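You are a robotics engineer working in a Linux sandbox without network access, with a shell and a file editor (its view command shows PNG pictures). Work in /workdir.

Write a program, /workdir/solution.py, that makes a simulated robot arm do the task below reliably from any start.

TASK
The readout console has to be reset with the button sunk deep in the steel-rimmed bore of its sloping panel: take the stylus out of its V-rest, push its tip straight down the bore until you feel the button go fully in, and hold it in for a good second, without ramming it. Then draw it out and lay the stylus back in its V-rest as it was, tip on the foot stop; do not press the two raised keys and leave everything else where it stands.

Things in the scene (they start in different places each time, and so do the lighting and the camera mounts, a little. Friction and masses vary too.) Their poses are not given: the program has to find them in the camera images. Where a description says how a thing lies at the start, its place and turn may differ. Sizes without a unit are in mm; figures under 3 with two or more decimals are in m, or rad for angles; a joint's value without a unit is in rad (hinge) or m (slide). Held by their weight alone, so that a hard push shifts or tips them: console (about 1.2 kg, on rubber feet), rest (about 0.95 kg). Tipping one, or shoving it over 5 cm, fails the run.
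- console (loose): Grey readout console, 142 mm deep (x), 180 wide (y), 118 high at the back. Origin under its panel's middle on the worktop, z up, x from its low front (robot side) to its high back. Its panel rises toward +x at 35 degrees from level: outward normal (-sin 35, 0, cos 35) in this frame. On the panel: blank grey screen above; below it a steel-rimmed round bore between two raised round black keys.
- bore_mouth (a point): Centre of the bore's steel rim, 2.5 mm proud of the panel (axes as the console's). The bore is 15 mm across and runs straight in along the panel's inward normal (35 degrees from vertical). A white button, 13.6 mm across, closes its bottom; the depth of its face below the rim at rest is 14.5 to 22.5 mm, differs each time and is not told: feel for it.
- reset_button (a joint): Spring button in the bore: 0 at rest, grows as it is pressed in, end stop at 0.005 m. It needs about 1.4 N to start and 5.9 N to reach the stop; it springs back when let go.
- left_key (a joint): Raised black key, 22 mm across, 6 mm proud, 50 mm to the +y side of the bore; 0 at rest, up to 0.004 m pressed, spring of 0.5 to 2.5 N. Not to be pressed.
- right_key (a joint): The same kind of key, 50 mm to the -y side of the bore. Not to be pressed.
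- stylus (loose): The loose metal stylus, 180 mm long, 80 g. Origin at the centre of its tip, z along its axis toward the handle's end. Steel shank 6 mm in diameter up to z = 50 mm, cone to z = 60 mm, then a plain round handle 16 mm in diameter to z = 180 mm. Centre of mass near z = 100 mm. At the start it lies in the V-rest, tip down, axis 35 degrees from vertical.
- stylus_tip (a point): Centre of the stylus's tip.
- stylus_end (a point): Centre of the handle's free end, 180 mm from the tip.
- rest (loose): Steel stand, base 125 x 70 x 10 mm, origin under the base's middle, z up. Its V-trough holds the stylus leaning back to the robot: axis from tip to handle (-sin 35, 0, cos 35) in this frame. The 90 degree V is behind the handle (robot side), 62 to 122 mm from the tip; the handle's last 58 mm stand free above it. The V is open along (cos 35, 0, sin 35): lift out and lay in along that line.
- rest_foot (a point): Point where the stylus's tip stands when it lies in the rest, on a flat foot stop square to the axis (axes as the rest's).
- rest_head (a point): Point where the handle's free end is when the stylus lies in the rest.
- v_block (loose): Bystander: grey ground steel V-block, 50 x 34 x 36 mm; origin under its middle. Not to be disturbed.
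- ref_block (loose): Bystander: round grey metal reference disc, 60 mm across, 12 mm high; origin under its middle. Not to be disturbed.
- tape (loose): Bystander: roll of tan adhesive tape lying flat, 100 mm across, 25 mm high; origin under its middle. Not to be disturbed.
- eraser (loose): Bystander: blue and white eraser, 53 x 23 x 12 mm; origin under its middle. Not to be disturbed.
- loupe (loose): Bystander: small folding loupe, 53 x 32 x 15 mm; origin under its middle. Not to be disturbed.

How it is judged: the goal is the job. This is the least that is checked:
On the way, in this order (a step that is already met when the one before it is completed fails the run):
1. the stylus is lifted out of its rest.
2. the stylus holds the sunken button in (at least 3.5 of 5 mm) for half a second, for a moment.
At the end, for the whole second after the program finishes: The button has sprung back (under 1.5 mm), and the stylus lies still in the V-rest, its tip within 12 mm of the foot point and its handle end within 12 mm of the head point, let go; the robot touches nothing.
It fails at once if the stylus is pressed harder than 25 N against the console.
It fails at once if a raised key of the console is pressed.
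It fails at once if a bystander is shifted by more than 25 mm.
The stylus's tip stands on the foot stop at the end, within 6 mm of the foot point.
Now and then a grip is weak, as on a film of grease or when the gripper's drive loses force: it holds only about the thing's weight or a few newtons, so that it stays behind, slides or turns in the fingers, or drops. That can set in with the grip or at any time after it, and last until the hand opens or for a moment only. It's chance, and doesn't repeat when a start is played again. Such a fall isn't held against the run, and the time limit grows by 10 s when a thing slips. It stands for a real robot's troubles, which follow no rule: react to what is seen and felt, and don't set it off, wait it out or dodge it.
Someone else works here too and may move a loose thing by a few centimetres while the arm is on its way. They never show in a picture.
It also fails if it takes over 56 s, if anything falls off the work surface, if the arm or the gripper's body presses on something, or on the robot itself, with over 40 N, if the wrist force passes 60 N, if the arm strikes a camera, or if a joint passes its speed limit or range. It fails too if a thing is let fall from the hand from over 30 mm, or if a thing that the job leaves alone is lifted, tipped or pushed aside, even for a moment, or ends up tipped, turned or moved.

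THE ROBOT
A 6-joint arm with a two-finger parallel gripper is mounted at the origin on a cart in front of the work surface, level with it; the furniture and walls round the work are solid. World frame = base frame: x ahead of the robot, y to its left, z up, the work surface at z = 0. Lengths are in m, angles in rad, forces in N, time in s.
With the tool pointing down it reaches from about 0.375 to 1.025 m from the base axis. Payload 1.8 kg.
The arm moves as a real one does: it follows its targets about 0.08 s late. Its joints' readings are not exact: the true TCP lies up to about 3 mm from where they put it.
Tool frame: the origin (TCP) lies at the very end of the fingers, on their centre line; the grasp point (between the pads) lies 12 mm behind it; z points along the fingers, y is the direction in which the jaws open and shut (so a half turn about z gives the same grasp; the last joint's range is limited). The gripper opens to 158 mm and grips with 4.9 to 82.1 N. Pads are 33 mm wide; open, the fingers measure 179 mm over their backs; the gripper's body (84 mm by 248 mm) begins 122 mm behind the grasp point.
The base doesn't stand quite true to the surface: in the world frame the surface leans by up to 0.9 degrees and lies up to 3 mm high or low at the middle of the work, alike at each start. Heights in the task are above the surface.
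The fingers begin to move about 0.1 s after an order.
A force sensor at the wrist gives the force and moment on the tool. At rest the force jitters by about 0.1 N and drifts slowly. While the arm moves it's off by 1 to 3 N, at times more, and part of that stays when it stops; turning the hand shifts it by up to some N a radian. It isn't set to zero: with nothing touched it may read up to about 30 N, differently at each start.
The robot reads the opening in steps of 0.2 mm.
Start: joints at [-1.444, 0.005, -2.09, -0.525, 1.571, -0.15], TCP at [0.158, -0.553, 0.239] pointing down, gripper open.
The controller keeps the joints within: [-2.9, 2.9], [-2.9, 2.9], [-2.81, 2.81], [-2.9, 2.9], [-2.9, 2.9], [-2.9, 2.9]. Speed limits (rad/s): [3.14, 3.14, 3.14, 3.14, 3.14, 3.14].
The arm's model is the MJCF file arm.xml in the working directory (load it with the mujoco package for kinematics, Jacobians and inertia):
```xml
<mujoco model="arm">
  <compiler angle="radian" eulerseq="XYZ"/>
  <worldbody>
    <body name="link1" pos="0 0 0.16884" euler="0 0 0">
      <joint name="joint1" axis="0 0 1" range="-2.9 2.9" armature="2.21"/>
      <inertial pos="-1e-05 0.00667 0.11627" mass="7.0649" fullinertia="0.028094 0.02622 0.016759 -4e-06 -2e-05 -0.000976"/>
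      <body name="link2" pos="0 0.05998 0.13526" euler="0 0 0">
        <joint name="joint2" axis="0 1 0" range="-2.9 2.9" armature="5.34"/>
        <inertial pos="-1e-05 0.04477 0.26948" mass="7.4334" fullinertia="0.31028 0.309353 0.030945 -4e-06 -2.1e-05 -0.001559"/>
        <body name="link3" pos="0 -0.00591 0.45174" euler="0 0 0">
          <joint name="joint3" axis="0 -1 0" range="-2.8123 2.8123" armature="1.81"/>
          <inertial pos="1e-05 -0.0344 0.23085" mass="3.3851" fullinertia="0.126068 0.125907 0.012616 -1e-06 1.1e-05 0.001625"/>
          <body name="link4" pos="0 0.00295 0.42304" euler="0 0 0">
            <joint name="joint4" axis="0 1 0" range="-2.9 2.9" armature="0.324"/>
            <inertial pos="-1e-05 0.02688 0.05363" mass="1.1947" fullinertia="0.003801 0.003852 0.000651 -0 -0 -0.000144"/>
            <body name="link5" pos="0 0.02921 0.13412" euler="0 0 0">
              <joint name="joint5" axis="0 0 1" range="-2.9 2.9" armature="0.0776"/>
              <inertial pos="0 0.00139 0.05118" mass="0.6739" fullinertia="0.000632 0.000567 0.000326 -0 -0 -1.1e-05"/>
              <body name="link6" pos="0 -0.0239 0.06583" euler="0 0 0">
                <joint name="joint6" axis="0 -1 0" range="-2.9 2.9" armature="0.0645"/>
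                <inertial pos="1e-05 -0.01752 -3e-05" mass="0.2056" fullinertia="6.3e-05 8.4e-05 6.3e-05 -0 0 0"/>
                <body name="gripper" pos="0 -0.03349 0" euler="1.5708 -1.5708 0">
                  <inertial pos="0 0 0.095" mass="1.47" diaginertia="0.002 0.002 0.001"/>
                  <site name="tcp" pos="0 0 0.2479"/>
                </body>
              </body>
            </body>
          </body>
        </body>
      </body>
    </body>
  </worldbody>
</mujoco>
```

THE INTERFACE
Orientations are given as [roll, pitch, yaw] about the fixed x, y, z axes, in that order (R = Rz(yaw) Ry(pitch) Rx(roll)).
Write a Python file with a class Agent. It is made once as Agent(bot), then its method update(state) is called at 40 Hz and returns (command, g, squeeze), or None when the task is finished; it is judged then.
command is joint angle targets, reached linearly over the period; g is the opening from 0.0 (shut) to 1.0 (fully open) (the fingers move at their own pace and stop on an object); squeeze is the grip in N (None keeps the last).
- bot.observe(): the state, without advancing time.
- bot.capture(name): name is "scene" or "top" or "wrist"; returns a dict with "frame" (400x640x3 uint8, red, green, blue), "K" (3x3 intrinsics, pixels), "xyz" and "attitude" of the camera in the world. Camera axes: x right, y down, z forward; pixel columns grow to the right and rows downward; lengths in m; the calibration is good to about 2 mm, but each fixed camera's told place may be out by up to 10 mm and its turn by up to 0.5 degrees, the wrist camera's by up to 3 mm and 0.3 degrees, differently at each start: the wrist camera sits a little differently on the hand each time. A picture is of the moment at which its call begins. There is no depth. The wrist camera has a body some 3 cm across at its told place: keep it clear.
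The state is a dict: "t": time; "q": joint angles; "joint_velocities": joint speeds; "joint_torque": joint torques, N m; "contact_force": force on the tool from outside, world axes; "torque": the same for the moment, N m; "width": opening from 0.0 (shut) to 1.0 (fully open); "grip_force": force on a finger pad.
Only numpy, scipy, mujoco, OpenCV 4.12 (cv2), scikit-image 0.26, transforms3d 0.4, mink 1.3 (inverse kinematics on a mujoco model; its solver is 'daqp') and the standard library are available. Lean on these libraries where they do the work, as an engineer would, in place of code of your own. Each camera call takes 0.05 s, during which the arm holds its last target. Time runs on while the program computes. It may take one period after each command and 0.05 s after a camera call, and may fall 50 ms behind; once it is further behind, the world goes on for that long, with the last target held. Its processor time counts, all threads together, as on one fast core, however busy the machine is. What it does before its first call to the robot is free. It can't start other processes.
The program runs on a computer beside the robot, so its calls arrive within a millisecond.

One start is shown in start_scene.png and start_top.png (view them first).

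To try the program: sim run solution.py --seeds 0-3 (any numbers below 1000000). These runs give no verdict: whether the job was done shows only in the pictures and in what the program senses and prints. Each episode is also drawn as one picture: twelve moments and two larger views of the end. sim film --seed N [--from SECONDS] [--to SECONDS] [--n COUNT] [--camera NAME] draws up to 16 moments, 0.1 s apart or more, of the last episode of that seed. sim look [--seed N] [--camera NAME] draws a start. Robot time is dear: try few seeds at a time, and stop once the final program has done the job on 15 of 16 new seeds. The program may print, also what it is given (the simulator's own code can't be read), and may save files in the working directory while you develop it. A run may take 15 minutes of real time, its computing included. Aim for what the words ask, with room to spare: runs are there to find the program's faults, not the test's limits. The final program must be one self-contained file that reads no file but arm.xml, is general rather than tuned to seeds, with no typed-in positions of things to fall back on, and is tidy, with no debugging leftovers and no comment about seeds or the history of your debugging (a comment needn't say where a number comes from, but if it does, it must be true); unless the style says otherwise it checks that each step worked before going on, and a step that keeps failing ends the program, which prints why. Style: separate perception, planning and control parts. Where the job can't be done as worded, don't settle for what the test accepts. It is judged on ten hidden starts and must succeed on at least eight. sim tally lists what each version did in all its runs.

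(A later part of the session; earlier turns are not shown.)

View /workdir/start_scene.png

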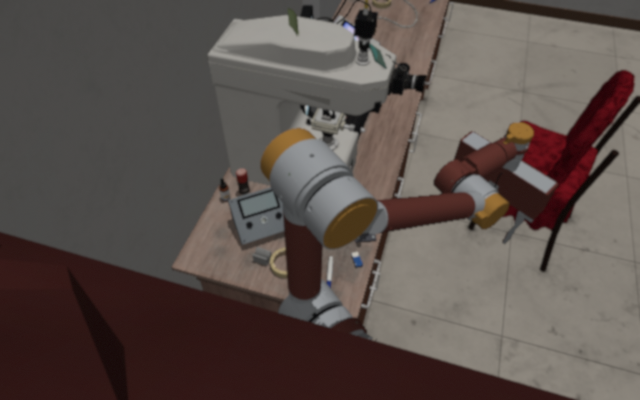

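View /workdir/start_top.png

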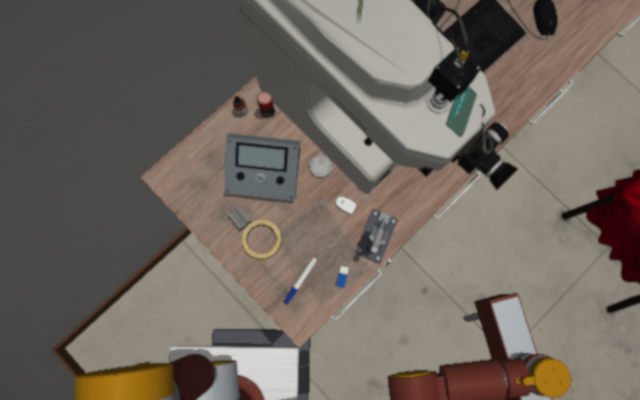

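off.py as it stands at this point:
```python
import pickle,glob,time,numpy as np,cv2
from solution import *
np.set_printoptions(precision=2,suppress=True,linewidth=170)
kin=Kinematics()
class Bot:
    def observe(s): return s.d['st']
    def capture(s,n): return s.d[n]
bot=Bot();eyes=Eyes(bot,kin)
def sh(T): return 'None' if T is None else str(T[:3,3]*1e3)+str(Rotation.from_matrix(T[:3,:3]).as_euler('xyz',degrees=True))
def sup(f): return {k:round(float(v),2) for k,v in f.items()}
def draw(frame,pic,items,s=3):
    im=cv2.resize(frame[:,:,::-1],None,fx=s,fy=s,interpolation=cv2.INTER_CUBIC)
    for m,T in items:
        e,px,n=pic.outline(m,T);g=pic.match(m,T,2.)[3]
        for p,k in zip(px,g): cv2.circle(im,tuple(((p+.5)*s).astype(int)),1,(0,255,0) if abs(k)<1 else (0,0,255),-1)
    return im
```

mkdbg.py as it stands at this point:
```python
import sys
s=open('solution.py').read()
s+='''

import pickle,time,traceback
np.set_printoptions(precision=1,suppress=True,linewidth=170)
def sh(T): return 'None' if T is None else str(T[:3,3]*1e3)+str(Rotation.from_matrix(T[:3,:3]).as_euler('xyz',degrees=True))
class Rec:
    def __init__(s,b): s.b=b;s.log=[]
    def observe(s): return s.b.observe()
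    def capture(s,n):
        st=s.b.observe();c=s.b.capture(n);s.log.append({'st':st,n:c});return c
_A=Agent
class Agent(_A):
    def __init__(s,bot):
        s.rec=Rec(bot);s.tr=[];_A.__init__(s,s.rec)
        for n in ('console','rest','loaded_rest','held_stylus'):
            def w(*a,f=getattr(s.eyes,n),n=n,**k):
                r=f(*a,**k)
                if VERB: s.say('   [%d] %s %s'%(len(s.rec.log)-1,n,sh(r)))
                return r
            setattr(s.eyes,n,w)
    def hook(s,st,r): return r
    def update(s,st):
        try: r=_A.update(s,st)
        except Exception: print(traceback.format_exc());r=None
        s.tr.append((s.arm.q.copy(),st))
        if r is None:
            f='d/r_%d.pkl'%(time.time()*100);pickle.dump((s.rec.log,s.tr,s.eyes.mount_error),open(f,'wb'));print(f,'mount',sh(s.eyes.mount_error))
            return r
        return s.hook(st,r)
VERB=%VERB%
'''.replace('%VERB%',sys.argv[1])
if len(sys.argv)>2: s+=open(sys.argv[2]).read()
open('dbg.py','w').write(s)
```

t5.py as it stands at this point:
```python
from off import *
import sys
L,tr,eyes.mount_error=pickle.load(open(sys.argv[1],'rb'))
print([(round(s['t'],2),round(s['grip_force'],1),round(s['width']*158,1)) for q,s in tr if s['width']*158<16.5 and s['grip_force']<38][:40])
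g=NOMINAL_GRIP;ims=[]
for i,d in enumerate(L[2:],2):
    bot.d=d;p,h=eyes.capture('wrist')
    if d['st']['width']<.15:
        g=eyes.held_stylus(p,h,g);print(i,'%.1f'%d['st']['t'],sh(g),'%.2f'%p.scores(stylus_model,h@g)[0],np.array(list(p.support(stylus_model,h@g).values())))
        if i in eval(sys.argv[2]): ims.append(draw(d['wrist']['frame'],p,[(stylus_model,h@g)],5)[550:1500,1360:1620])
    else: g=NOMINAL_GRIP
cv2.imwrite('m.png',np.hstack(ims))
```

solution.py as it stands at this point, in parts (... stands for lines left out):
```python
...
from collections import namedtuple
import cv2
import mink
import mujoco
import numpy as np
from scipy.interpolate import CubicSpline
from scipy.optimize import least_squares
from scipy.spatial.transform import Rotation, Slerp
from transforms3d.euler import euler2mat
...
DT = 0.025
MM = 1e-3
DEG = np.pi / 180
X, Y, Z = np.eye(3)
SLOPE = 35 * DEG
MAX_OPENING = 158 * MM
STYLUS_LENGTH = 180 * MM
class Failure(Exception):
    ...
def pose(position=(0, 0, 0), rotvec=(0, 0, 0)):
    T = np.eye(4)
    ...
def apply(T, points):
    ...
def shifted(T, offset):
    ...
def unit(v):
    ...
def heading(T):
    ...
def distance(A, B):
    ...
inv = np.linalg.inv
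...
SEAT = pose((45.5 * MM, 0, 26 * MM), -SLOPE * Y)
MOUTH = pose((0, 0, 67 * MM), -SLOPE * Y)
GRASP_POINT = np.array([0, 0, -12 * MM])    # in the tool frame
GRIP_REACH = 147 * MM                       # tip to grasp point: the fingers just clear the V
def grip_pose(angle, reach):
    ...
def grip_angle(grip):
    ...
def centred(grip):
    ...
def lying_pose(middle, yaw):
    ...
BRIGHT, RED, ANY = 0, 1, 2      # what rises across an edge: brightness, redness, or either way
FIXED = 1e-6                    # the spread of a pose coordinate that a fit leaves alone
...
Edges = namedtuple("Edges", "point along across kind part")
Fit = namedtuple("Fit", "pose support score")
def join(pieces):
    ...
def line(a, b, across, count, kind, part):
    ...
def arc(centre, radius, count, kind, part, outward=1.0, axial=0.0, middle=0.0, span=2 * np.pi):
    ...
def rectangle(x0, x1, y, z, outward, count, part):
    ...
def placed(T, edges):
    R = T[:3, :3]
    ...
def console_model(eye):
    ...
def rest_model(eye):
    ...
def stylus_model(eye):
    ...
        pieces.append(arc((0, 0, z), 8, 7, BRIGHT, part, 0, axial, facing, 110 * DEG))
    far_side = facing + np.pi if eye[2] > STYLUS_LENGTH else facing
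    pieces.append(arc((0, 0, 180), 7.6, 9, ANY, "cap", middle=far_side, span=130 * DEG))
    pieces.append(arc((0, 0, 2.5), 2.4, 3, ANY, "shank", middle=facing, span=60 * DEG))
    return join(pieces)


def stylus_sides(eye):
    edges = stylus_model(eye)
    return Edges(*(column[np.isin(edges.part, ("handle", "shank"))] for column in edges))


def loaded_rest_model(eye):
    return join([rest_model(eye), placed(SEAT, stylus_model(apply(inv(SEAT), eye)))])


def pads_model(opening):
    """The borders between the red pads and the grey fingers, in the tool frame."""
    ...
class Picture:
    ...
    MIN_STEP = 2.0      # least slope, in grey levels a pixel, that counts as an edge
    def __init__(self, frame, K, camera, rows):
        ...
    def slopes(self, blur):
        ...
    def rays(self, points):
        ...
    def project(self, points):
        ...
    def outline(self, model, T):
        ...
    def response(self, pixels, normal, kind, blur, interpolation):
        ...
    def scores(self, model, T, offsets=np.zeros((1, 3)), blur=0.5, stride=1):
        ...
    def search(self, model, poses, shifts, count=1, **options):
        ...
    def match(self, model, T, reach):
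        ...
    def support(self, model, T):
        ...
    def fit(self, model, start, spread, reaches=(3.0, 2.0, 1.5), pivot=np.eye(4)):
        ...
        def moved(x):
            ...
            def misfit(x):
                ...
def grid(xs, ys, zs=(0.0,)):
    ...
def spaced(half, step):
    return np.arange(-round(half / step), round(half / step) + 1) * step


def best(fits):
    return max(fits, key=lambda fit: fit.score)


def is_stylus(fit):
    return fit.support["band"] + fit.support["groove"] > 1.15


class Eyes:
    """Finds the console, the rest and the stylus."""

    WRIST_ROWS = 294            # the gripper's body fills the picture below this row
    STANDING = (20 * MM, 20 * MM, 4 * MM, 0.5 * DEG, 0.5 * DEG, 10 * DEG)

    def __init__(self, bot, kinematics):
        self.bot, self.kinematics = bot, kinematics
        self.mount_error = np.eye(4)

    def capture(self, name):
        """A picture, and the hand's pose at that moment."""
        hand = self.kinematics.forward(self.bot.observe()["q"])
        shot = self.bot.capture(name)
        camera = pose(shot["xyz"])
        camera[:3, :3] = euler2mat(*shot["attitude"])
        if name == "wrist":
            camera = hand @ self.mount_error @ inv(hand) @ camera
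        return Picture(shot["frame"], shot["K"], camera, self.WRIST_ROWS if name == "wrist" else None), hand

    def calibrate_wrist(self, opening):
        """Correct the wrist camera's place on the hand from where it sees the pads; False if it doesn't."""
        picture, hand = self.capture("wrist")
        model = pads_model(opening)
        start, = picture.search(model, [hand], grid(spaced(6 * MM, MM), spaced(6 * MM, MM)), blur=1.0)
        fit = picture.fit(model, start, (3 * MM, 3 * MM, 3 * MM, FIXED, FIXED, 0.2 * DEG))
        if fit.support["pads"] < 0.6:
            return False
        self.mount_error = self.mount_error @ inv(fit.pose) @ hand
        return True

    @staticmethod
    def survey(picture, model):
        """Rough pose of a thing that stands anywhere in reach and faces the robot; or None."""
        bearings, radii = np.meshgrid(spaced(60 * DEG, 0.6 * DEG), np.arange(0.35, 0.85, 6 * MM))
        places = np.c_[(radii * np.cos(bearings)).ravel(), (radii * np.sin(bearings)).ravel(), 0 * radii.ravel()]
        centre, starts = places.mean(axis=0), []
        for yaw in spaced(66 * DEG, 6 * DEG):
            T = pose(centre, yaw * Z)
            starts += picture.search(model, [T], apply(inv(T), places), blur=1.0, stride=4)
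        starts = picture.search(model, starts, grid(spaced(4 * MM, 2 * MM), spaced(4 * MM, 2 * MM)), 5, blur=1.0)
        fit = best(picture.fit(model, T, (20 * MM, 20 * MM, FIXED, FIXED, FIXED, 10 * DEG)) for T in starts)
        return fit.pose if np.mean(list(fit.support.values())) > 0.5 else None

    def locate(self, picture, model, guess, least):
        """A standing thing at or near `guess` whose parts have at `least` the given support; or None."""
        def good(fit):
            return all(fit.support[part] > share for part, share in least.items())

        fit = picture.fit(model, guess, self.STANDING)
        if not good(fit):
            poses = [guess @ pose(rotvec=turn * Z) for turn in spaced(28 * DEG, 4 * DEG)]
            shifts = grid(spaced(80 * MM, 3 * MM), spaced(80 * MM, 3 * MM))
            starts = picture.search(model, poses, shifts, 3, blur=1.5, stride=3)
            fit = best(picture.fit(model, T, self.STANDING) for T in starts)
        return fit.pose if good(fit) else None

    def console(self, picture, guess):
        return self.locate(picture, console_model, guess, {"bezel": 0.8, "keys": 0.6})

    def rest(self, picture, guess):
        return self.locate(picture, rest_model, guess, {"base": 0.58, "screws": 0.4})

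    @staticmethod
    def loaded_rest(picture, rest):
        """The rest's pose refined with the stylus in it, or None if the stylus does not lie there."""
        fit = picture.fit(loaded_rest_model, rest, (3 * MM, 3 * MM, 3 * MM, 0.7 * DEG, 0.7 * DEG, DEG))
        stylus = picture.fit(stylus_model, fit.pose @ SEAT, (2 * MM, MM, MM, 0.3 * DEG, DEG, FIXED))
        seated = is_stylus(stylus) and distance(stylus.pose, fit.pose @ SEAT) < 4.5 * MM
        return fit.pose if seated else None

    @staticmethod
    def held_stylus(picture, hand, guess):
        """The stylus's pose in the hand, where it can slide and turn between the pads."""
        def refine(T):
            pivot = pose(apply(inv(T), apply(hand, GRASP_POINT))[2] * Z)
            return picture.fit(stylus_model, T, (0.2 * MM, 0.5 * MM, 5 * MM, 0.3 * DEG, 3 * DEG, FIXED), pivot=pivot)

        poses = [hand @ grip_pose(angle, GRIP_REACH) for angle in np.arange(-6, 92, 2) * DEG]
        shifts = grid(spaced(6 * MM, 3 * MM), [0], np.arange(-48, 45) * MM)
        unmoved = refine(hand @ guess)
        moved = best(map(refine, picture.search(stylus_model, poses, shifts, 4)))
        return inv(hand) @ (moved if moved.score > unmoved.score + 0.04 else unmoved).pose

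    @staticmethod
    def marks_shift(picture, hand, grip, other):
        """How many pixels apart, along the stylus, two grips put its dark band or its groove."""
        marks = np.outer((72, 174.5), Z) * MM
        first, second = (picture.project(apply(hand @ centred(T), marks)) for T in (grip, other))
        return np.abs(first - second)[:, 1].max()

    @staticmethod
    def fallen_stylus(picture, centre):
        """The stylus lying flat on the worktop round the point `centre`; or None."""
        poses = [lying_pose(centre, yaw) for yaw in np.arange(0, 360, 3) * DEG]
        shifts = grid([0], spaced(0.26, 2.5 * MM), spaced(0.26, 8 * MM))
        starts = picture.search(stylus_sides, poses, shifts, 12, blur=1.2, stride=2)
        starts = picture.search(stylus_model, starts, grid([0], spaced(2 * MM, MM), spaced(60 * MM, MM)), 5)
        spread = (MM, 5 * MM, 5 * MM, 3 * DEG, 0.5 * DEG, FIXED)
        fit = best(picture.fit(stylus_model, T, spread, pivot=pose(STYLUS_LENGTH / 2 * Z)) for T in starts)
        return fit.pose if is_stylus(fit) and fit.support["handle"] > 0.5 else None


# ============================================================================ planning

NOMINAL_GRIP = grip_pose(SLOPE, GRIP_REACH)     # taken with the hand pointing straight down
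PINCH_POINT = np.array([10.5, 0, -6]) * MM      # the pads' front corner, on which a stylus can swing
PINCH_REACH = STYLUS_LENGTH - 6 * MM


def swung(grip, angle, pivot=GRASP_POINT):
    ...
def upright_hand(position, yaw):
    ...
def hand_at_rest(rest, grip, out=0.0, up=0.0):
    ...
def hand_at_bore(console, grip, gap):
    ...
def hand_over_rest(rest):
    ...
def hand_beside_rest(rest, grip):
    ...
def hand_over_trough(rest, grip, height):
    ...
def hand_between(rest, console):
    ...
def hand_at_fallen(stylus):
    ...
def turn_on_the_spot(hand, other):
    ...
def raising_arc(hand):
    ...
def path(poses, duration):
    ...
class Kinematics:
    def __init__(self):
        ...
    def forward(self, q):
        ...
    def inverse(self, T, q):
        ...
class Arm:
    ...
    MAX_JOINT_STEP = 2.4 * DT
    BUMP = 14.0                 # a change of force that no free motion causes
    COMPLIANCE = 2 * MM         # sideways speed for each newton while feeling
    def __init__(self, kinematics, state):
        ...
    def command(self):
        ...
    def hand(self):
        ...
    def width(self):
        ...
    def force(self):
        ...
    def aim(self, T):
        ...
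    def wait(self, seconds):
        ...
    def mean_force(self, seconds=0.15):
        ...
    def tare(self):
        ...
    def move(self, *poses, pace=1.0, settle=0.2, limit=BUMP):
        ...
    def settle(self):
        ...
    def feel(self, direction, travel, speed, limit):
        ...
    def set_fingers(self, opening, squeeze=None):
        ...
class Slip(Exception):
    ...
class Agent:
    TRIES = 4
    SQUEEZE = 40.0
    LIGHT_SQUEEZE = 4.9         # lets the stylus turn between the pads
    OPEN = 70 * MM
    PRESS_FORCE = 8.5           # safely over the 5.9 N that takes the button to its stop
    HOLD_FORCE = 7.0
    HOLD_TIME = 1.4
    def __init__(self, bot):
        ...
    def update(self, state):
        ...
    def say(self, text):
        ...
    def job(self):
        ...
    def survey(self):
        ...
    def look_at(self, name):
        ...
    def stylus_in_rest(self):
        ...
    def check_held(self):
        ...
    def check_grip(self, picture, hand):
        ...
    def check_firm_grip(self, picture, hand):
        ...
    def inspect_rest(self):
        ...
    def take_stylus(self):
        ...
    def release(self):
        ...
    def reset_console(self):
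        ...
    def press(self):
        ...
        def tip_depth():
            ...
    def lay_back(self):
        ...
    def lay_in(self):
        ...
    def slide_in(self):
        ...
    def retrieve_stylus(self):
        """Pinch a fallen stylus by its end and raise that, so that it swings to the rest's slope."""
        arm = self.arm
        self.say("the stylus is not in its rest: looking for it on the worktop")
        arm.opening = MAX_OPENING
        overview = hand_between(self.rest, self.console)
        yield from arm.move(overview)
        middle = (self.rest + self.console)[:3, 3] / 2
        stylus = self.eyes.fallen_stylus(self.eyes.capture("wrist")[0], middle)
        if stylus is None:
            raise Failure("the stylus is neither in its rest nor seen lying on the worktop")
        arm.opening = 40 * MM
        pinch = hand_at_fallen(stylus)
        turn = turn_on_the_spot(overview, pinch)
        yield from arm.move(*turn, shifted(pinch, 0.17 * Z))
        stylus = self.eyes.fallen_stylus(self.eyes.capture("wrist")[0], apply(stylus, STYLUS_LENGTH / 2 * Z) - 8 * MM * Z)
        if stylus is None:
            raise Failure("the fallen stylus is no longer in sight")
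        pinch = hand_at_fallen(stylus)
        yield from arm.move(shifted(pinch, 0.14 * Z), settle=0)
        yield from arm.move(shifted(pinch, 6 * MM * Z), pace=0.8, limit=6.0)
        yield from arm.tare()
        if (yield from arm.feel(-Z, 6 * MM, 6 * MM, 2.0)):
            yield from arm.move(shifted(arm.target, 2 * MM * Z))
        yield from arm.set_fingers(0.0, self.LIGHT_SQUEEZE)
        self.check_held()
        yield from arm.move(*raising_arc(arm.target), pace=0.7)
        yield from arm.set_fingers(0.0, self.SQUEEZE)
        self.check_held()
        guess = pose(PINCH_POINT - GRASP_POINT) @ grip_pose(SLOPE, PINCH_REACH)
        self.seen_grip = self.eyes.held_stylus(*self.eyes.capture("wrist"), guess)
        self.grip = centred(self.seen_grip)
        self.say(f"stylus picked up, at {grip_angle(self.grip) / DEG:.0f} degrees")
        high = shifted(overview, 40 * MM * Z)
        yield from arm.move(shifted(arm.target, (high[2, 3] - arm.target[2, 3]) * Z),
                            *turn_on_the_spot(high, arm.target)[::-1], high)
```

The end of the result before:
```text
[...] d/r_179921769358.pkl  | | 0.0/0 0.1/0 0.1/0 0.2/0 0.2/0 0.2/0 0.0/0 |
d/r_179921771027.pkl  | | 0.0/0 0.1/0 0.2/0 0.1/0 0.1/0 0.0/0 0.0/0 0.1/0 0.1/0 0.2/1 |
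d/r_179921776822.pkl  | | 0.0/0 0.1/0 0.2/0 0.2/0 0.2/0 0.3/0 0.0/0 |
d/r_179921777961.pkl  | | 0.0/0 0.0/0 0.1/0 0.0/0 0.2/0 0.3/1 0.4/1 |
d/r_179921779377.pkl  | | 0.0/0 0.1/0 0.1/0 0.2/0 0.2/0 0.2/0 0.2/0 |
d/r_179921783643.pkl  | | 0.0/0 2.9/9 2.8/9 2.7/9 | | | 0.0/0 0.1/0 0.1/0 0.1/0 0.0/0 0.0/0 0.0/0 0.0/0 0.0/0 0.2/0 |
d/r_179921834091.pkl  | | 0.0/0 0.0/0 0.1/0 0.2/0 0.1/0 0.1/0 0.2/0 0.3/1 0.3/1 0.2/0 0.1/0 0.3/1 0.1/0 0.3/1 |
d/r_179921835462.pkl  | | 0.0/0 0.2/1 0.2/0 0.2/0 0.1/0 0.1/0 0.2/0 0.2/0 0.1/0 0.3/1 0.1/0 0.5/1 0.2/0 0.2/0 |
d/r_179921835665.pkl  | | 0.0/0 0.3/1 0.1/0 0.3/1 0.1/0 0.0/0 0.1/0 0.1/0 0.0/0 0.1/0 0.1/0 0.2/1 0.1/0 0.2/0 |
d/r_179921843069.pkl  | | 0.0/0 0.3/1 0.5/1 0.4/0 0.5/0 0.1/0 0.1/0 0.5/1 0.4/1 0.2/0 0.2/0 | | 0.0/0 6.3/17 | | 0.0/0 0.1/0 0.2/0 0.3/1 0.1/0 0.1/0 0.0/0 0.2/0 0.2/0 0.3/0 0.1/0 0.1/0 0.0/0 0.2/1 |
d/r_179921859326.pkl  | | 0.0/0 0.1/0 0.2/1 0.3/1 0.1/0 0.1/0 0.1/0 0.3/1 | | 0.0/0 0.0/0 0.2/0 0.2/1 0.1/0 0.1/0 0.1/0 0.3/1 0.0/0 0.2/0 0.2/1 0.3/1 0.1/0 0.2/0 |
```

```bash
cd /workdir; cat > t6.py <<'E'
from off import *
import sys
L,tr,eyes.mount_error=pickle.load(open(sys.argv[1],'rb'))
ims=[]
for i in eval(sys.argv[2]):
    bot.d=L[i];p,h=eyes.capture('wrist');t=time.time()
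    s=eyes.fallen_stylus(p,np.array([.49,-.165,-.005]));print(i,sh(s),time.time()-t,s is not None and sup(p.support(stylus_model,s)))
    ims.append(draw(L[i]['wrist']['frame'],p,[] if s is None else [(stylus_model,s)],2)[:600])
cv2.imwrite('m.png',np.vstack(ims))
E
python t6.py d/r_179921871480.pkl "(6,-2,-1)"
```

View /workdir/m.png

```text
6 None 3.283116579055786 False
-2 [497.81 -96.2    3.29][  0.45 -89.59 -59.55] 3.928488254547119 {'band': 1.0, 'cap': 0.56, 'groove': 0.43, 'handle': 0.62, 'shank': 1.0}
-1 None 3.8012189865112305 False
```

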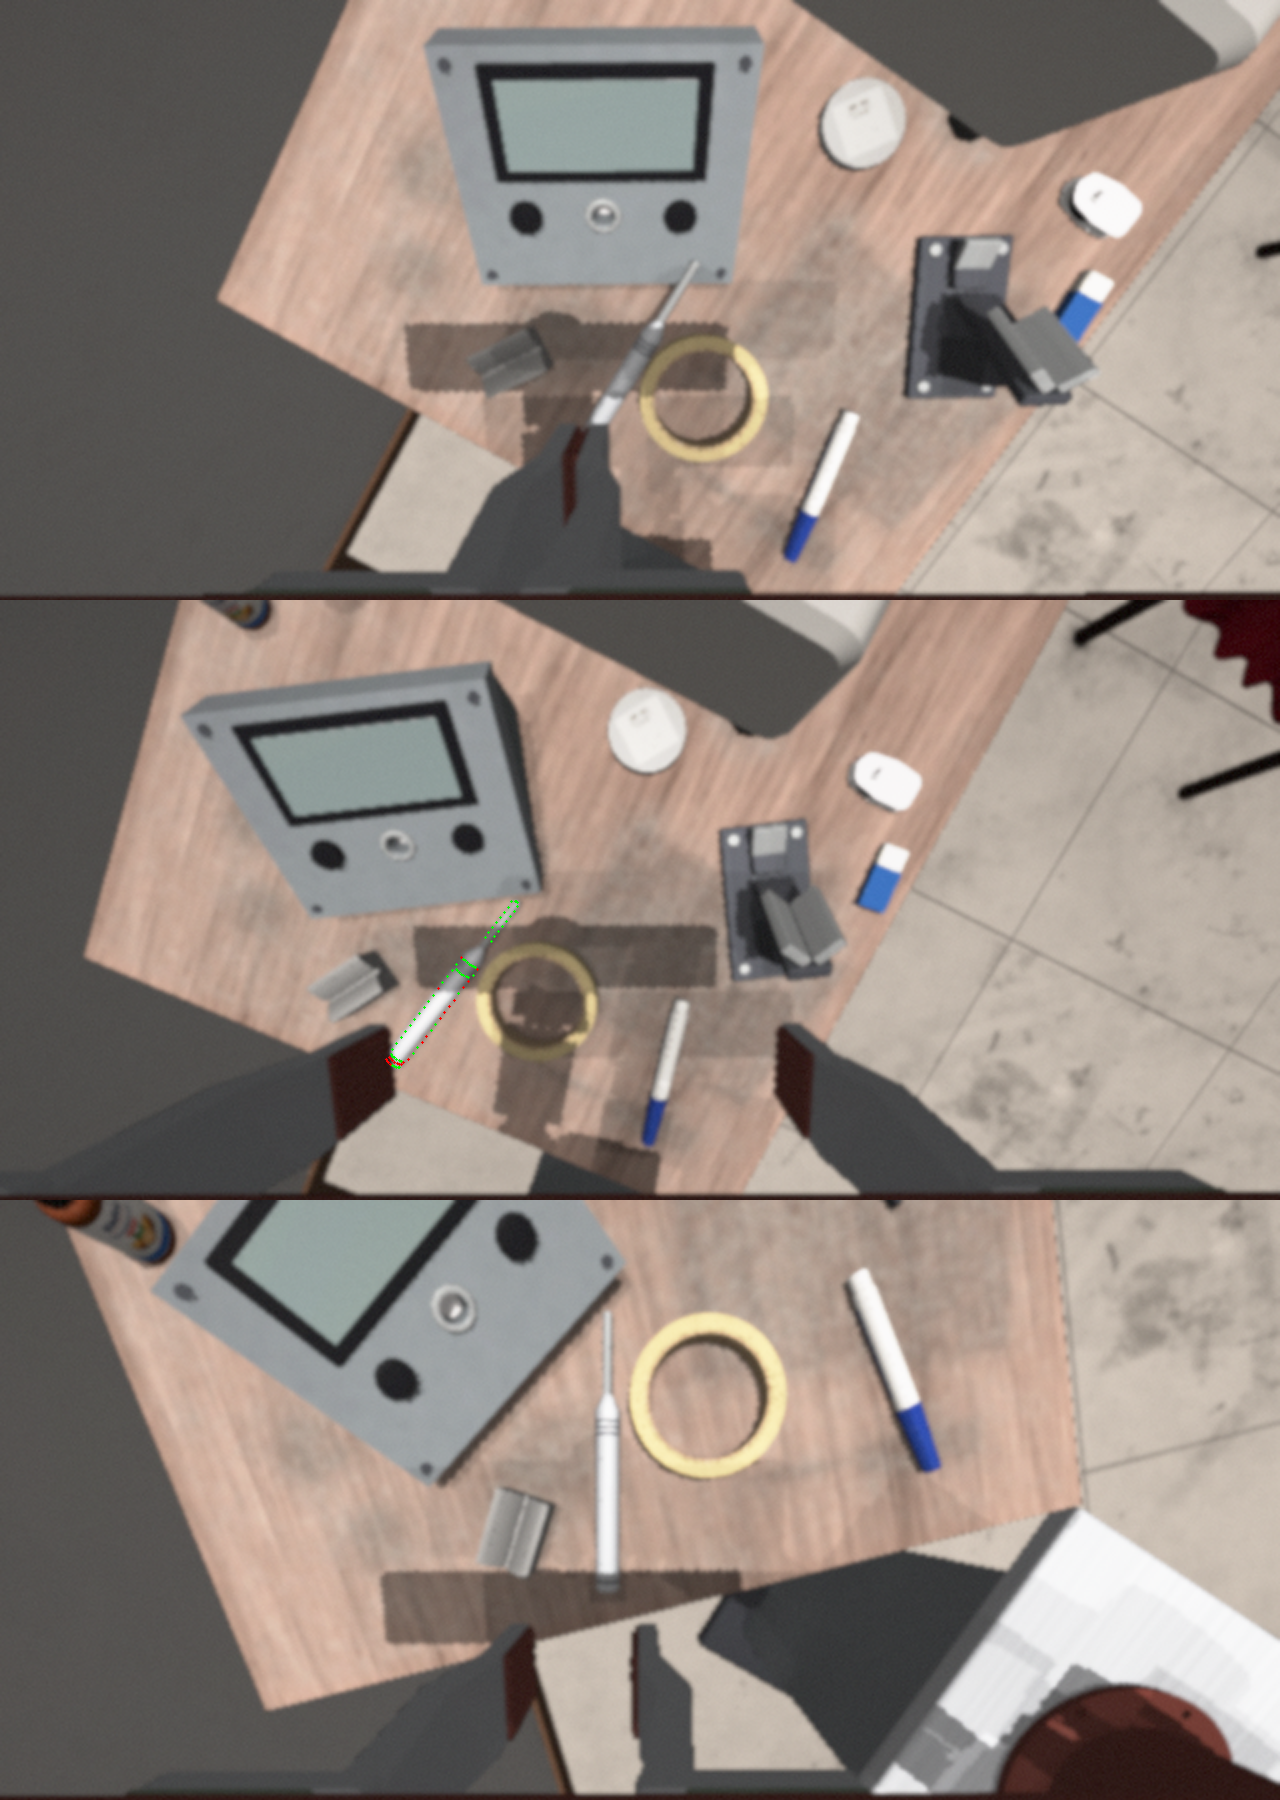

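```bash
cd /workdir; python - <<'E'
s=open('solution.py').read()
a=s.index('def stylus_sides');b=s.index('def loaded_rest_model')
s=s[:a]+'''def fallen_stylus_model(eye):
    """Only the outline, grey against the wood."""
    side = unit(np.cross(Z, eye))
    pieces = [line(-3 * side, 3 * side, -Z, 2, RED, "ends"),
              line(180 * Z - 8 * side, 180 * Z + 8 * side, Z, 4, RED, "ends")]
    for out in (-side, side):
        pieces += [line(3 * out, 3 * out + 50 * Z, out, 8, RED, "shank"),
                   line(3 * out + 50 * Z, 8 * out + 60 * Z, out, 2, RED, "shank"),
                   line(8 * out + 60 * Z, 8 * out + 180 * Z, out, 14, RED, "handle")]
    return join(pieces)


'''+s[b:]
a=s.index('    def fallen_stylus(picture');b=s.index('# ============================================================================ planning')
s=s[:a]+'''    def fallen_stylus(picture, centre, radius, yaws):
        """The stylus lying flat on the worktop, its middle within `radius` of `centre`; or None."""
        model = fallen_stylus_model
        shifts = grid([0], spaced(radius, 3 * MM), spaced(radius, 10 * MM))
        starts = picture.search(model, [lying_pose(centre, yaw) for yaw in yaws], shifts, 12, blur=1.2, stride=3)
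        starts = picture.search(model, starts, grid([0], spaced(2 * MM, MM), spaced(40 * MM, MM)), 5, blur=0.8)
        spread = (0.2 * MM, 5 * MM, 5 * MM, 3 * DEG, 0.2 * DEG, FIXED)
        fit = best(picture.fit(model, T, spread, pivot=pose(STYLUS_LENGTH / 2 * Z)) for T in starts)
        return fit.pose if min(fit.support["handle"], fit.support["shank"]) > 0.55 else None


'''+s[b:]
s=s.replace('self.eyes.capture("wrist")[0], middle)','self.eyes.capture("wrist")[0], middle, 0.26, spaced(np.pi, 3 * DEG))')
s=s.replace('''        stylus = self.eyes.fallen_stylus(self.eyes.capture("wrist")[0], apply(stylus, STYLUS_LENGTH / 2 * Z) - 8 * MM * Z)
''','''        middle = apply(stylus, (-8 * MM, 0, STYLUS_LENGTH / 2))
        yaws = heading(stylus) + spaced(12 * DEG, 2 * DEG)
        stylus = self.eyes.fallen_stylus(self.eyes.capture("wrist")[0], middle, 0.05, yaws)
''')
s=s.replace('''def is_stylus(fit):
    return fit.support["band"] + fit.support["groove"] > 1.15


''','').replace('''        seated = is_stylus(stylus) and distance(stylus.pose, fit.pose @ SEAT) < 4.5 * MM
        return fit.pose if seated else None''','''        marked = stylus.support["band"] + stylus.support["groove"] > 1.15
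        return fit.pose if marked and distance(stylus.pose, fit.pose @ SEAT) < 4.5 * MM else None''')
open('solution.py','w').write(s)
E
sed -i 's/np.array(\[.49,-.165,-.005\]))/np.array([.49,-.165,-.005]),.26,spaced(np.pi,3*DEG))/; s/stylus_model/fallen_stylus_model/g' t6.py; python t6.py d/r_179921871480.pkl "(2,6,7,-2,-1)"; python mkdbg.py 1 hA.py; sim run dbg.py --seeds 7
```

```text
2 None 1.8091261386871338 False
6 None 1.7532165050506592 False
7 [494.38 -87.81   2.99][  1.48 -89.98 -61.52] 1.6912500858306885 {'ends': 0.67, 'handle': 1.0, 'shank': 0.75}
-2 [496.47 -95.75   3.01][178.47 -90.   121.47] 1.6724655628204346 {'ends': 0.5, 'handle': 1.0, 'shank': 1.0}
-1 [495.27 -96.11   3.01][ -0.   -89.99 -60.  ] 1.7418127059936523 {'ends': 0.67, 'handle': 1.0, 'shank': 1.0}
seed 7: ran (25.07 s, 1.8 s of it while the program computed)
  peaks (forces smoothed over 0.04 s; joint_speed as a share of its limit): {'wrist_N': 3.14, 'joint_speed': 0.31}
  printed:
      3.0 s     [2] rest [ 426.1 -288.2   -6.5][  0.   0. -13.]
      3.0 s     [2] loaded_rest [ 426.2 -288.2   -6.6][  0.4  -0.4 -13. ]
      4.2 s     [3] rest [ 426.6 -288.2   -5.8][  0.4  -0.3 -13. ]
      4.2 s     [3] loaded_rest [ 426.6 -288.2   -4.1][  0.5  -0.3 -13. ]
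      4.7 s     [4] held_stylus [ 85.5  -0.3 105.3][-179.9   35.2    0. ]
      5.6 s     [5] held_stylus [ 85.7  -0.4 105.1][-179.9   35.3    0. ]
      5.6 s  stylus taken
    6.52 15.26 40.00 | 6.54 15.87 4.91 | 6.57 15.87 4.90 | 6.59 15.87 4.90 | 6.62 15.87 4.90 | 6.64 15.87 4.90 | 6.67 15.87 4.90 | 6.69 16.02 2.38 | 6.72 16.02 1.45 | 6.74 16.02 1.06 | 6.77 16.02 0.88 | 6.79 16.02 0.78 | 6.82 16.02 0.72 | 6.84 16.02 0.67 | 6.87 16.02 0.65 | 6.89 16.02 0.63 | 6.92 16.02 0.62 | 6.94 16.02 0.62 | 6.97 16.02 0.62 | 6.99 16.02 0.59 |   7.7 s     [6] console [557.9 -42.1  -3.3][  0.3   0.1 -13.4]
      7.7 s     [6] held_stylus [  4.5   0.  147.5][179.7  -0.5   0. ]
      7.7 s  slip: the stylus has moved in the fingers, now at -1 degrees
      7.7 s     [7] held_stylus [-11.2  -3.2 142.1][-179.3   -6.1   -0. ]
      7.7 s  slip: the stylus has moved in the fingers, now at -6 degrees
      7.7 s     [8] held_stylus [-11.7  -3.5 144.9][-179.3   -6.     0. ]
     10.0 s     [9] rest [ 425.3 -288.    -8.3][  0.5  -0.2 -13. ]
     10.0 s     [9] held_stylus [  0.   -1.2 146.5][-179.9   -2.2   -0. ]
     10.0 s  slip: the stylus has moved in the fingers, now at -2 degrees
     10.0 s     [10] held_stylus [  0.3  -0.7 146.4][179.9  -2.1  -0. ]
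     11.1 s     [11] rest [ 425.3 -287.9   -8. ][  0.5  -0.2 -12.9]
     11.1 s     [11] held_stylus [115.6   0.4 121.5][179.7  41.8   0. ]
     11.1 s  slip: the stylus has moved in the fingers, now at 42 degrees
     11.1 s     [12] held_stylus [115.5   1.5 121.8][179.2  41.8   0. ]
     12.7 s     [13] rest [ 426.  -288.2   -6.1][  0.5  -0.1 -13. ]
     12.7 s     [13] held_stylus [ 22.2  -1.  151.1][179.8   5.7   0. ]
     12.7 s  slip: the stylus has moved in the fingers, now at 6 degrees
     12.7 s     [14] held_stylus [ 22.1  -1.2 151.8][179.6   5.6   0. ]
     14.3 s     [15] rest [ 425.7 -288.    -7.5][  0.4  -0.1 -13.1]
     14.3 s     [15] held_stylus [ -0.8  -0.3 146.5][179.7  -2.5   0. ]
     14.3 s  slip: the stylus has moved in the fingers, now at -2 degrees
     14.3 s     [16] held_stylus [ -0.5  -0.1 146.9][179.6  -2.3   0. ]
     15.4 s     [17] rest [ 425.3 -287.8   -8.8][  0.3  -0.  -13. ]
     15.4 s     [17] held_stylus [  2.5  -0.8 147.3][179.9  -1.2  -0. ]
     15.4 s  slip: the stylus has moved in the fingers, now at -1 degrees
     15.4 s     [18] held_stylus [  2.2  -0.9 147.4][179.9  -1.4  -0. ]
     16.4 s     [19] rest [ 425.6 -288.    -7.4][  0.3  -0.1 -13.1]
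     16.4 s     [19] held_stylus [  1.2  -1.6 146.9][-179.8   -1.7   -0. ]
     23.8 s  stylus laid back
     23.8 s  giving up: too many setbacks
    d/r_179921887782.pkl mount [ 1.3 -0.1 -0.6][-0.   0.   0.3]
seed 7 drawn, picture: /workdir/pics/film_23_7.png
1 run
```

```bash
cd /workdir; python t5.py d/r_179921887782.pkl "(6,7,9,11,13,15,19)"; python - <<'E'
from off import *
L,tr,_=pickle.load(open('d/r_179921887782.pkl','rb'))
z=None
for q,s in tr[::6]:
    if s['t']>16.5:
        if z is None:z=s['contact_force']
        print('%.2f'%s['t'],s['contact_force']-z,'%.1f %.1f'%(s['width']*158,s['grip_force']),kin.forward(s['q'])[:3,3]*1e3)
E
sim film --seed 7 --from 17 --to 25 --n 12 --camera wrist
```

View /workdir/m.png

```text
[(4.6, 16.4, 15.6), (6.54, 4.9, 15.9), (6.57, 4.9, 15.9), (6.59, 4.9, 15.9), (6.62, 4.9, 15.9), (6.64, 4.9, 15.9), (6.67, 4.9, 15.9), (6.69, 2.4, 16.0), (6.72, 1.4, 16.0), (6.74, 1.1, 16.0), (6.77, 0.9, 16.0), (6.79, 0.8, 16.0), (6.82, 0.7, 16.0), (6.84, 0.7, 16.0), (6.87, 0.6, 16.0), (6.89, 0.6, 16.0), (6.92, 0.6, 16.0), (6.94, 0.6, 16.0), (6.97, 0.6, 16.0), (6.99, 0.6, 16.0), (7.02, 0.5, 16.0), (7.04, 0.4, 16.0), (17.3, 4.9, 15.9), (17.32, 4.9, 15.9), (17.35, 4.9, 15.9), (17.38, 4.9, 15.9), (17.4, 4.9, 15.9), (17.43, 4.9, 15.9), (17.45, 4.9, 15.9), (17.48, 4.9, 15.9), (17.5, 4.9, 15.9), (17.52, 4.9, 15.9), (17.55, 4.9, 15.9), (17.57, 4.9, 15.9), (17.6, 4.9, 15.9), (17.62, 4.9, 15.9), (17.65, 4.9, 15.9), (17.68, 4.9, 15.9), (17.7, 4.9, 15.9), (17.73, 4.9, 15.9)]
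4 4.7 [ 85.82  -0.44 107.06][179.96  35.77  -0.  ] 0.62 [0.86 0.33 1.   0.72 0.74]
5 5.6 [ 86.12  -0.44 106.94][179.97  35.9   -0.  ] 0.63 [0.86 0.44 1.   0.84 0.68]
6 7.7 [  4.54   0.05 147.53][179.68  -0.53   0.  ] 0.43 [0.29 0.78 0.43 0.53 0.47]
7 7.8 [-11.25  -3.22 142.07][-179.28   -6.14   -0.  ] 0.44 [0.29 0.67 0.43 0.59 0.63]
8 8.0 [-11.71  -3.48 144.88][-179.29   -6.05    0.  ] 0.43 [0.29 0.78 0.5  0.56 0.63]
9 10.0 [  0.03  -1.21 146.45][-179.88   -2.17   -0.  ] 0.44 [0.29 1.   0.29 0.66 0.63]
10 10.2 [  0.34  -0.73 146.36][179.91  -2.06  -0.  ] 0.42 [0.29 1.   0.5  0.59 0.63]
11 11.1 [115.57   0.45 121.54][179.73  41.85   0.  ] 0.43 [0.5  0.44 0.43 0.38 0.53]
12 11.2 [115.46   1.45 121.83][179.24  41.76   0.  ] 0.45 [0.57 0.44 0.43 0.5  0.68]
13 12.7 [ 22.25  -1.03 151.14][179.8    5.68   0.  ] 0.48 [0.14 1.   0.5  0.41 0.53]
14 12.8 [ 22.15  -1.22 151.85][179.65   5.63   0.  ] 0.47 [0.21 1.   0.71 0.41 0.53]
15 14.3 [ -0.78  -0.28 146.47][179.7   -2.45   0.  ] 0.50 [0.14 1.   0.36 0.59 0.68]
16 14.4 [ -0.48  -0.12 146.93][179.63  -2.32   0.  ] 0.50 [0.07 1.   0.5  0.56 0.63]
17 15.4 [128.61   2.63  76.19][179.05  55.56   0.01] 0.43 [0.5  0.67 0.29 0.38 0.26]
18 15.6 [128.08   3.2   77.  ][178.98  55.2    0.02] 0.42 [0.5  0.56 0.29 0.38 0.37]
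19 16.4 [117.46   0.54 118.2 ][179.84  42.06  -0.  ] 0.42 [0.5  0.44 0.29 0.38 0.32]
16.60 [0. 0. 0.] 15.3 40.0 [ 413.72 -285.82  280.53]
16.75 [ 0.27  0.   -0.15] 15.3 40.0 [ 413.3  -286.33  279.51]
16.90 [ 0.2  -0.35  1.18] 15.3 40.0 [ 413.63 -287.07  274.06]
17.05 [ 0.05  0.51 -0.72] 15.3 40.0 [ 412.49 -286.35  260.81]
17.20 [ 0.3   0.12 -0.17] 15.3 40.0 [ 412.53 -286.48  252.8 ]
17.35 [0.16 0.11 0.3 ] 15.9 4.9 [ 412.96 -286.89  251.76]
17.50 [0.21 0.04 0.04] 15.9 4.9 [ 412.92 -286.89  251.58]
17.65 [ 0.62 -0.22 -0.05] 15.9 4.9 [ 410.24 -286.13  247.92]
17.80 [0.45 0.31 0.12] 15.9 4.9 [ 404.75 -284.65  243.69]
17.95 [0.9  0.32 0.31] 15.9 4.9 [ 396.74 -282.9   238.7 ]
18.10 [ 0.44  0.3  -0.31] 15.9 4.9 [ 386.2  -280.35  231.12]
18.25 [ 0.87 -0.17  0.29] 15.9 4.9 [ 374.45 -277.57  222.35]
18.40 [0.01 0.19 0.27] 15.9 4.9 [ 362.68 -274.79  213.42]
18.55 [-0.34 -0.06  0.26] 15.9 4.9 [ 352.15 -272.3   205.37]
18.70 [-0.38  0.4  -0.17] 15.9 4.9 [ 343.87 -270.36  199.04]
18.85 [0.56 0.11 0.37] 15.9 4.9 [ 338.49 -269.11  194.91]
19.00 [-0.14 -0.22 -0.45] 15.9 4.9 [ 336.01 -268.55  192.99]
19.15 [ 0.25 -0.21 -0.16] 15.9 4.9 [ 335.58 -268.48  192.65]
19.30 [ 0.26 -0.11 -0.3 ] 15.9 4.9 [ 335.81 -268.74  192.85]
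19.45 [0.18 0.04 0.49] 15.9 4.9 [ 337.23 -270.25  192.89]
19.60 [-0.29  0.08  0.11] 15.9 4.9 [ 338.85 -271.56  187.04]
19.75 [ 0.11 -0.19  0.48] 15.9 4.9 [ 343.86 -271.99  179.3 ]
19.90 [0.02 0.38 0.34] 15.9 4.9 [ 350.08 -272.43  170.4 ]
20.05 [0.4  0.23 0.16] 15.9 4.9 [ 356.32 -273.22  161.55]
20.20 [0.26 0.74 0.2 ] 15.9 4.9 [ 361.66 -274.15  153.89]
20.35 [ 0.06  0.28 -0.29] 15.9 4.9 [ 365.38 -274.86  148.33]
20.50 [-0.07  0.1  -0.03] 15.9 4.9 [ 367.32 -275.26  145.43]
20.65 [0.02 0.2  0.26] 15.9 4.9 [ 367.88 -275.47  144.86]
20.80 [0.28 0.27 0.32] 15.9 4.9 [ 368.   -275.41  144.89]
20.95 [0.21 0.17 0.51] 15.9 4.9 [ 368.37 -275.69  144.74]
21.10 [-0.31 -0.1   0.15] 15.9 4.9 [ 369.01 -275.67  143.14]
21.25 [-0.06 -0.01  0.31] 15.9 4.9 [ 369.8  -275.87  141.82]
21.40 [-0.08 -0.02  0.13] 15.9 4.9 [ 370.58 -276.05  140.52]
21.55 [ 0.02  0.21 -0.01] 15.9 4.9 [ 371.35 -276.23  139.25]
21.70 [ 0.02 -0.22  0.24] 15.9 4.9 [ 372.1  -276.4   137.96]
21.85 [0.18 0.07 0.34] 15.9 4.9 [ 372.84 -276.56  136.66]
22.00 [0.28 0.19 0.26] 15.9 4.9 [ 373.57 -276.67  135.32]
22.15 [ 0.17  0.06 -0.21] 15.9 4.9 [ 374.3  -276.78  133.99]
22.30 [-0.12  0.03  0.08] 15.9 4.9 [ 375.03 -276.89  132.66]
22.45 [ 0.34 -0.03  0.11] 15.9 4.9 [ 375.75 -277.01  131.33]
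22.60 [-0.18 -0.06  0.28] 15.9 4.9 [ 376.44 -277.07  129.95]
22.75 [0.27 0.16 0.05] 15.9 4.9 [ 377.13 -277.16  128.59]
22.90 [0.12 0.51 1.21] 15.9 4.9 [ 377.95 -277.31  127.34]
23.05 [-1.73  0.42  1.63] 15.9 4.9 [ 378.64 -278.04  126.39]
23.20 [-1.58  0.79  1.44] 15.9 4.9 [ 379.29 -278.3   125.03]
23.35 [-0.16 -0.1   0.39] 18.0 0.0 [ 380.14 -278.16  124.17]
23.50 [-0.16 -0.06  0.38] 55.6 0.0 [ 381.08 -278.58  124.88]
23.65 [-0.14 -0.07  0.91] 69.4 0.0 [ 381.14 -278.64  125.  ]
picture: /workdir/pics/part_0_7.png
```

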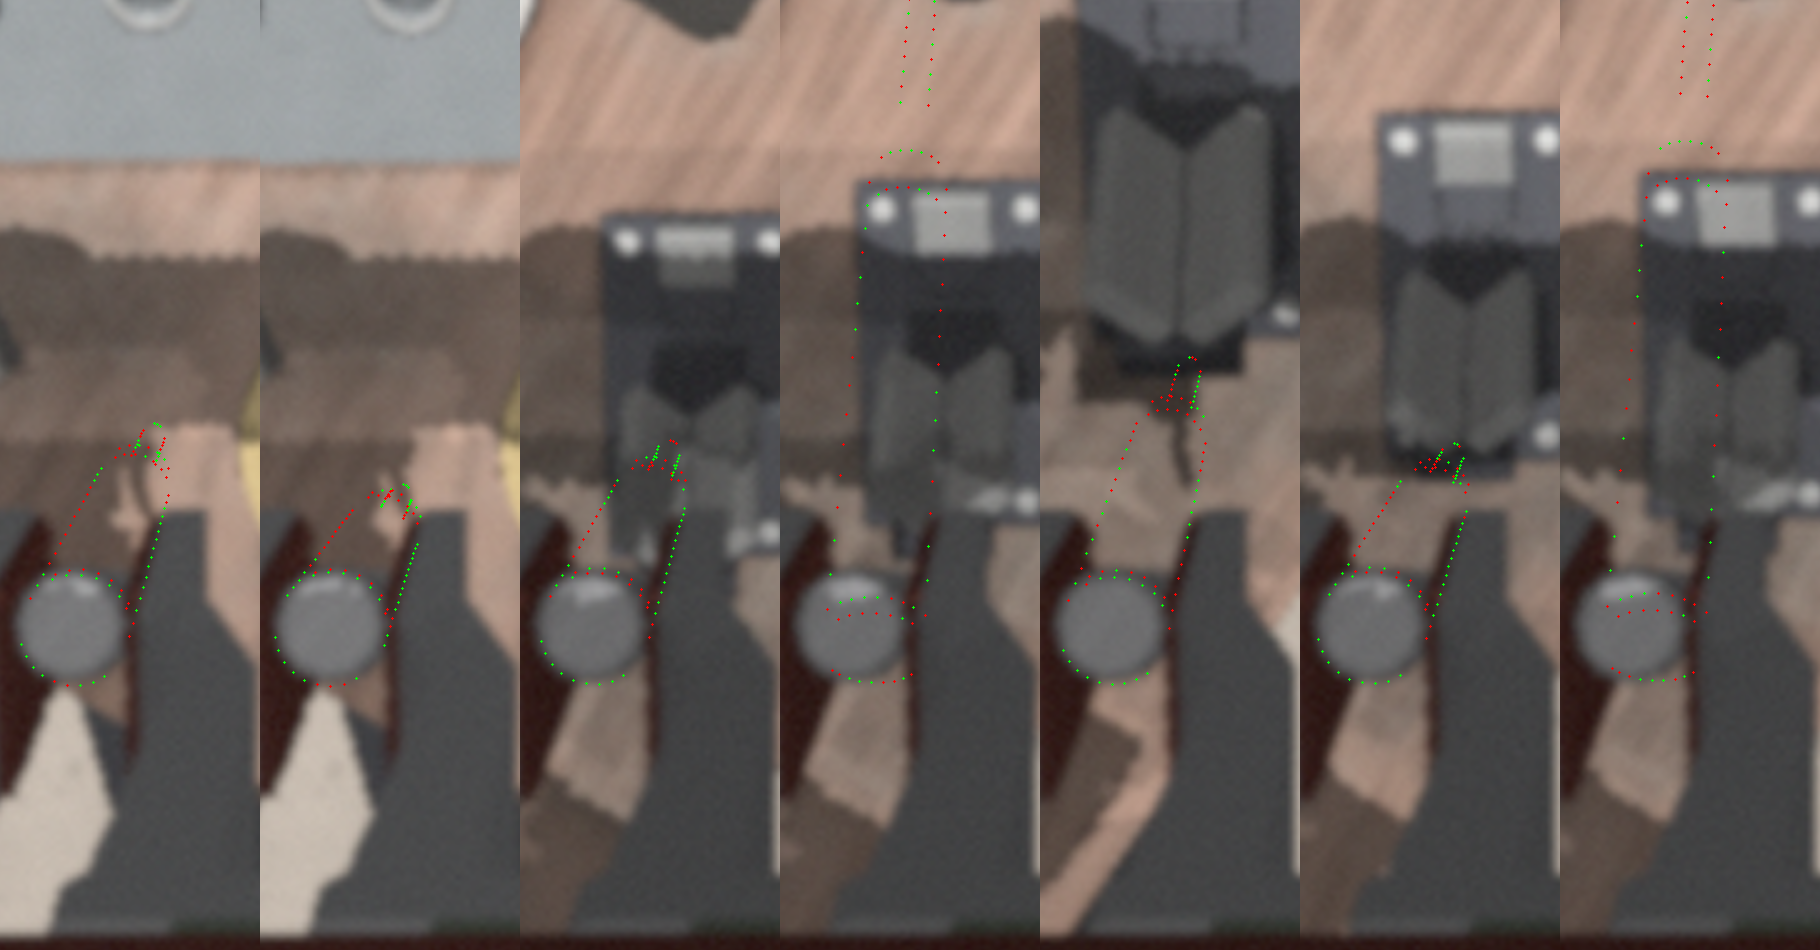

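View /workdir/pics/part_0_7.png

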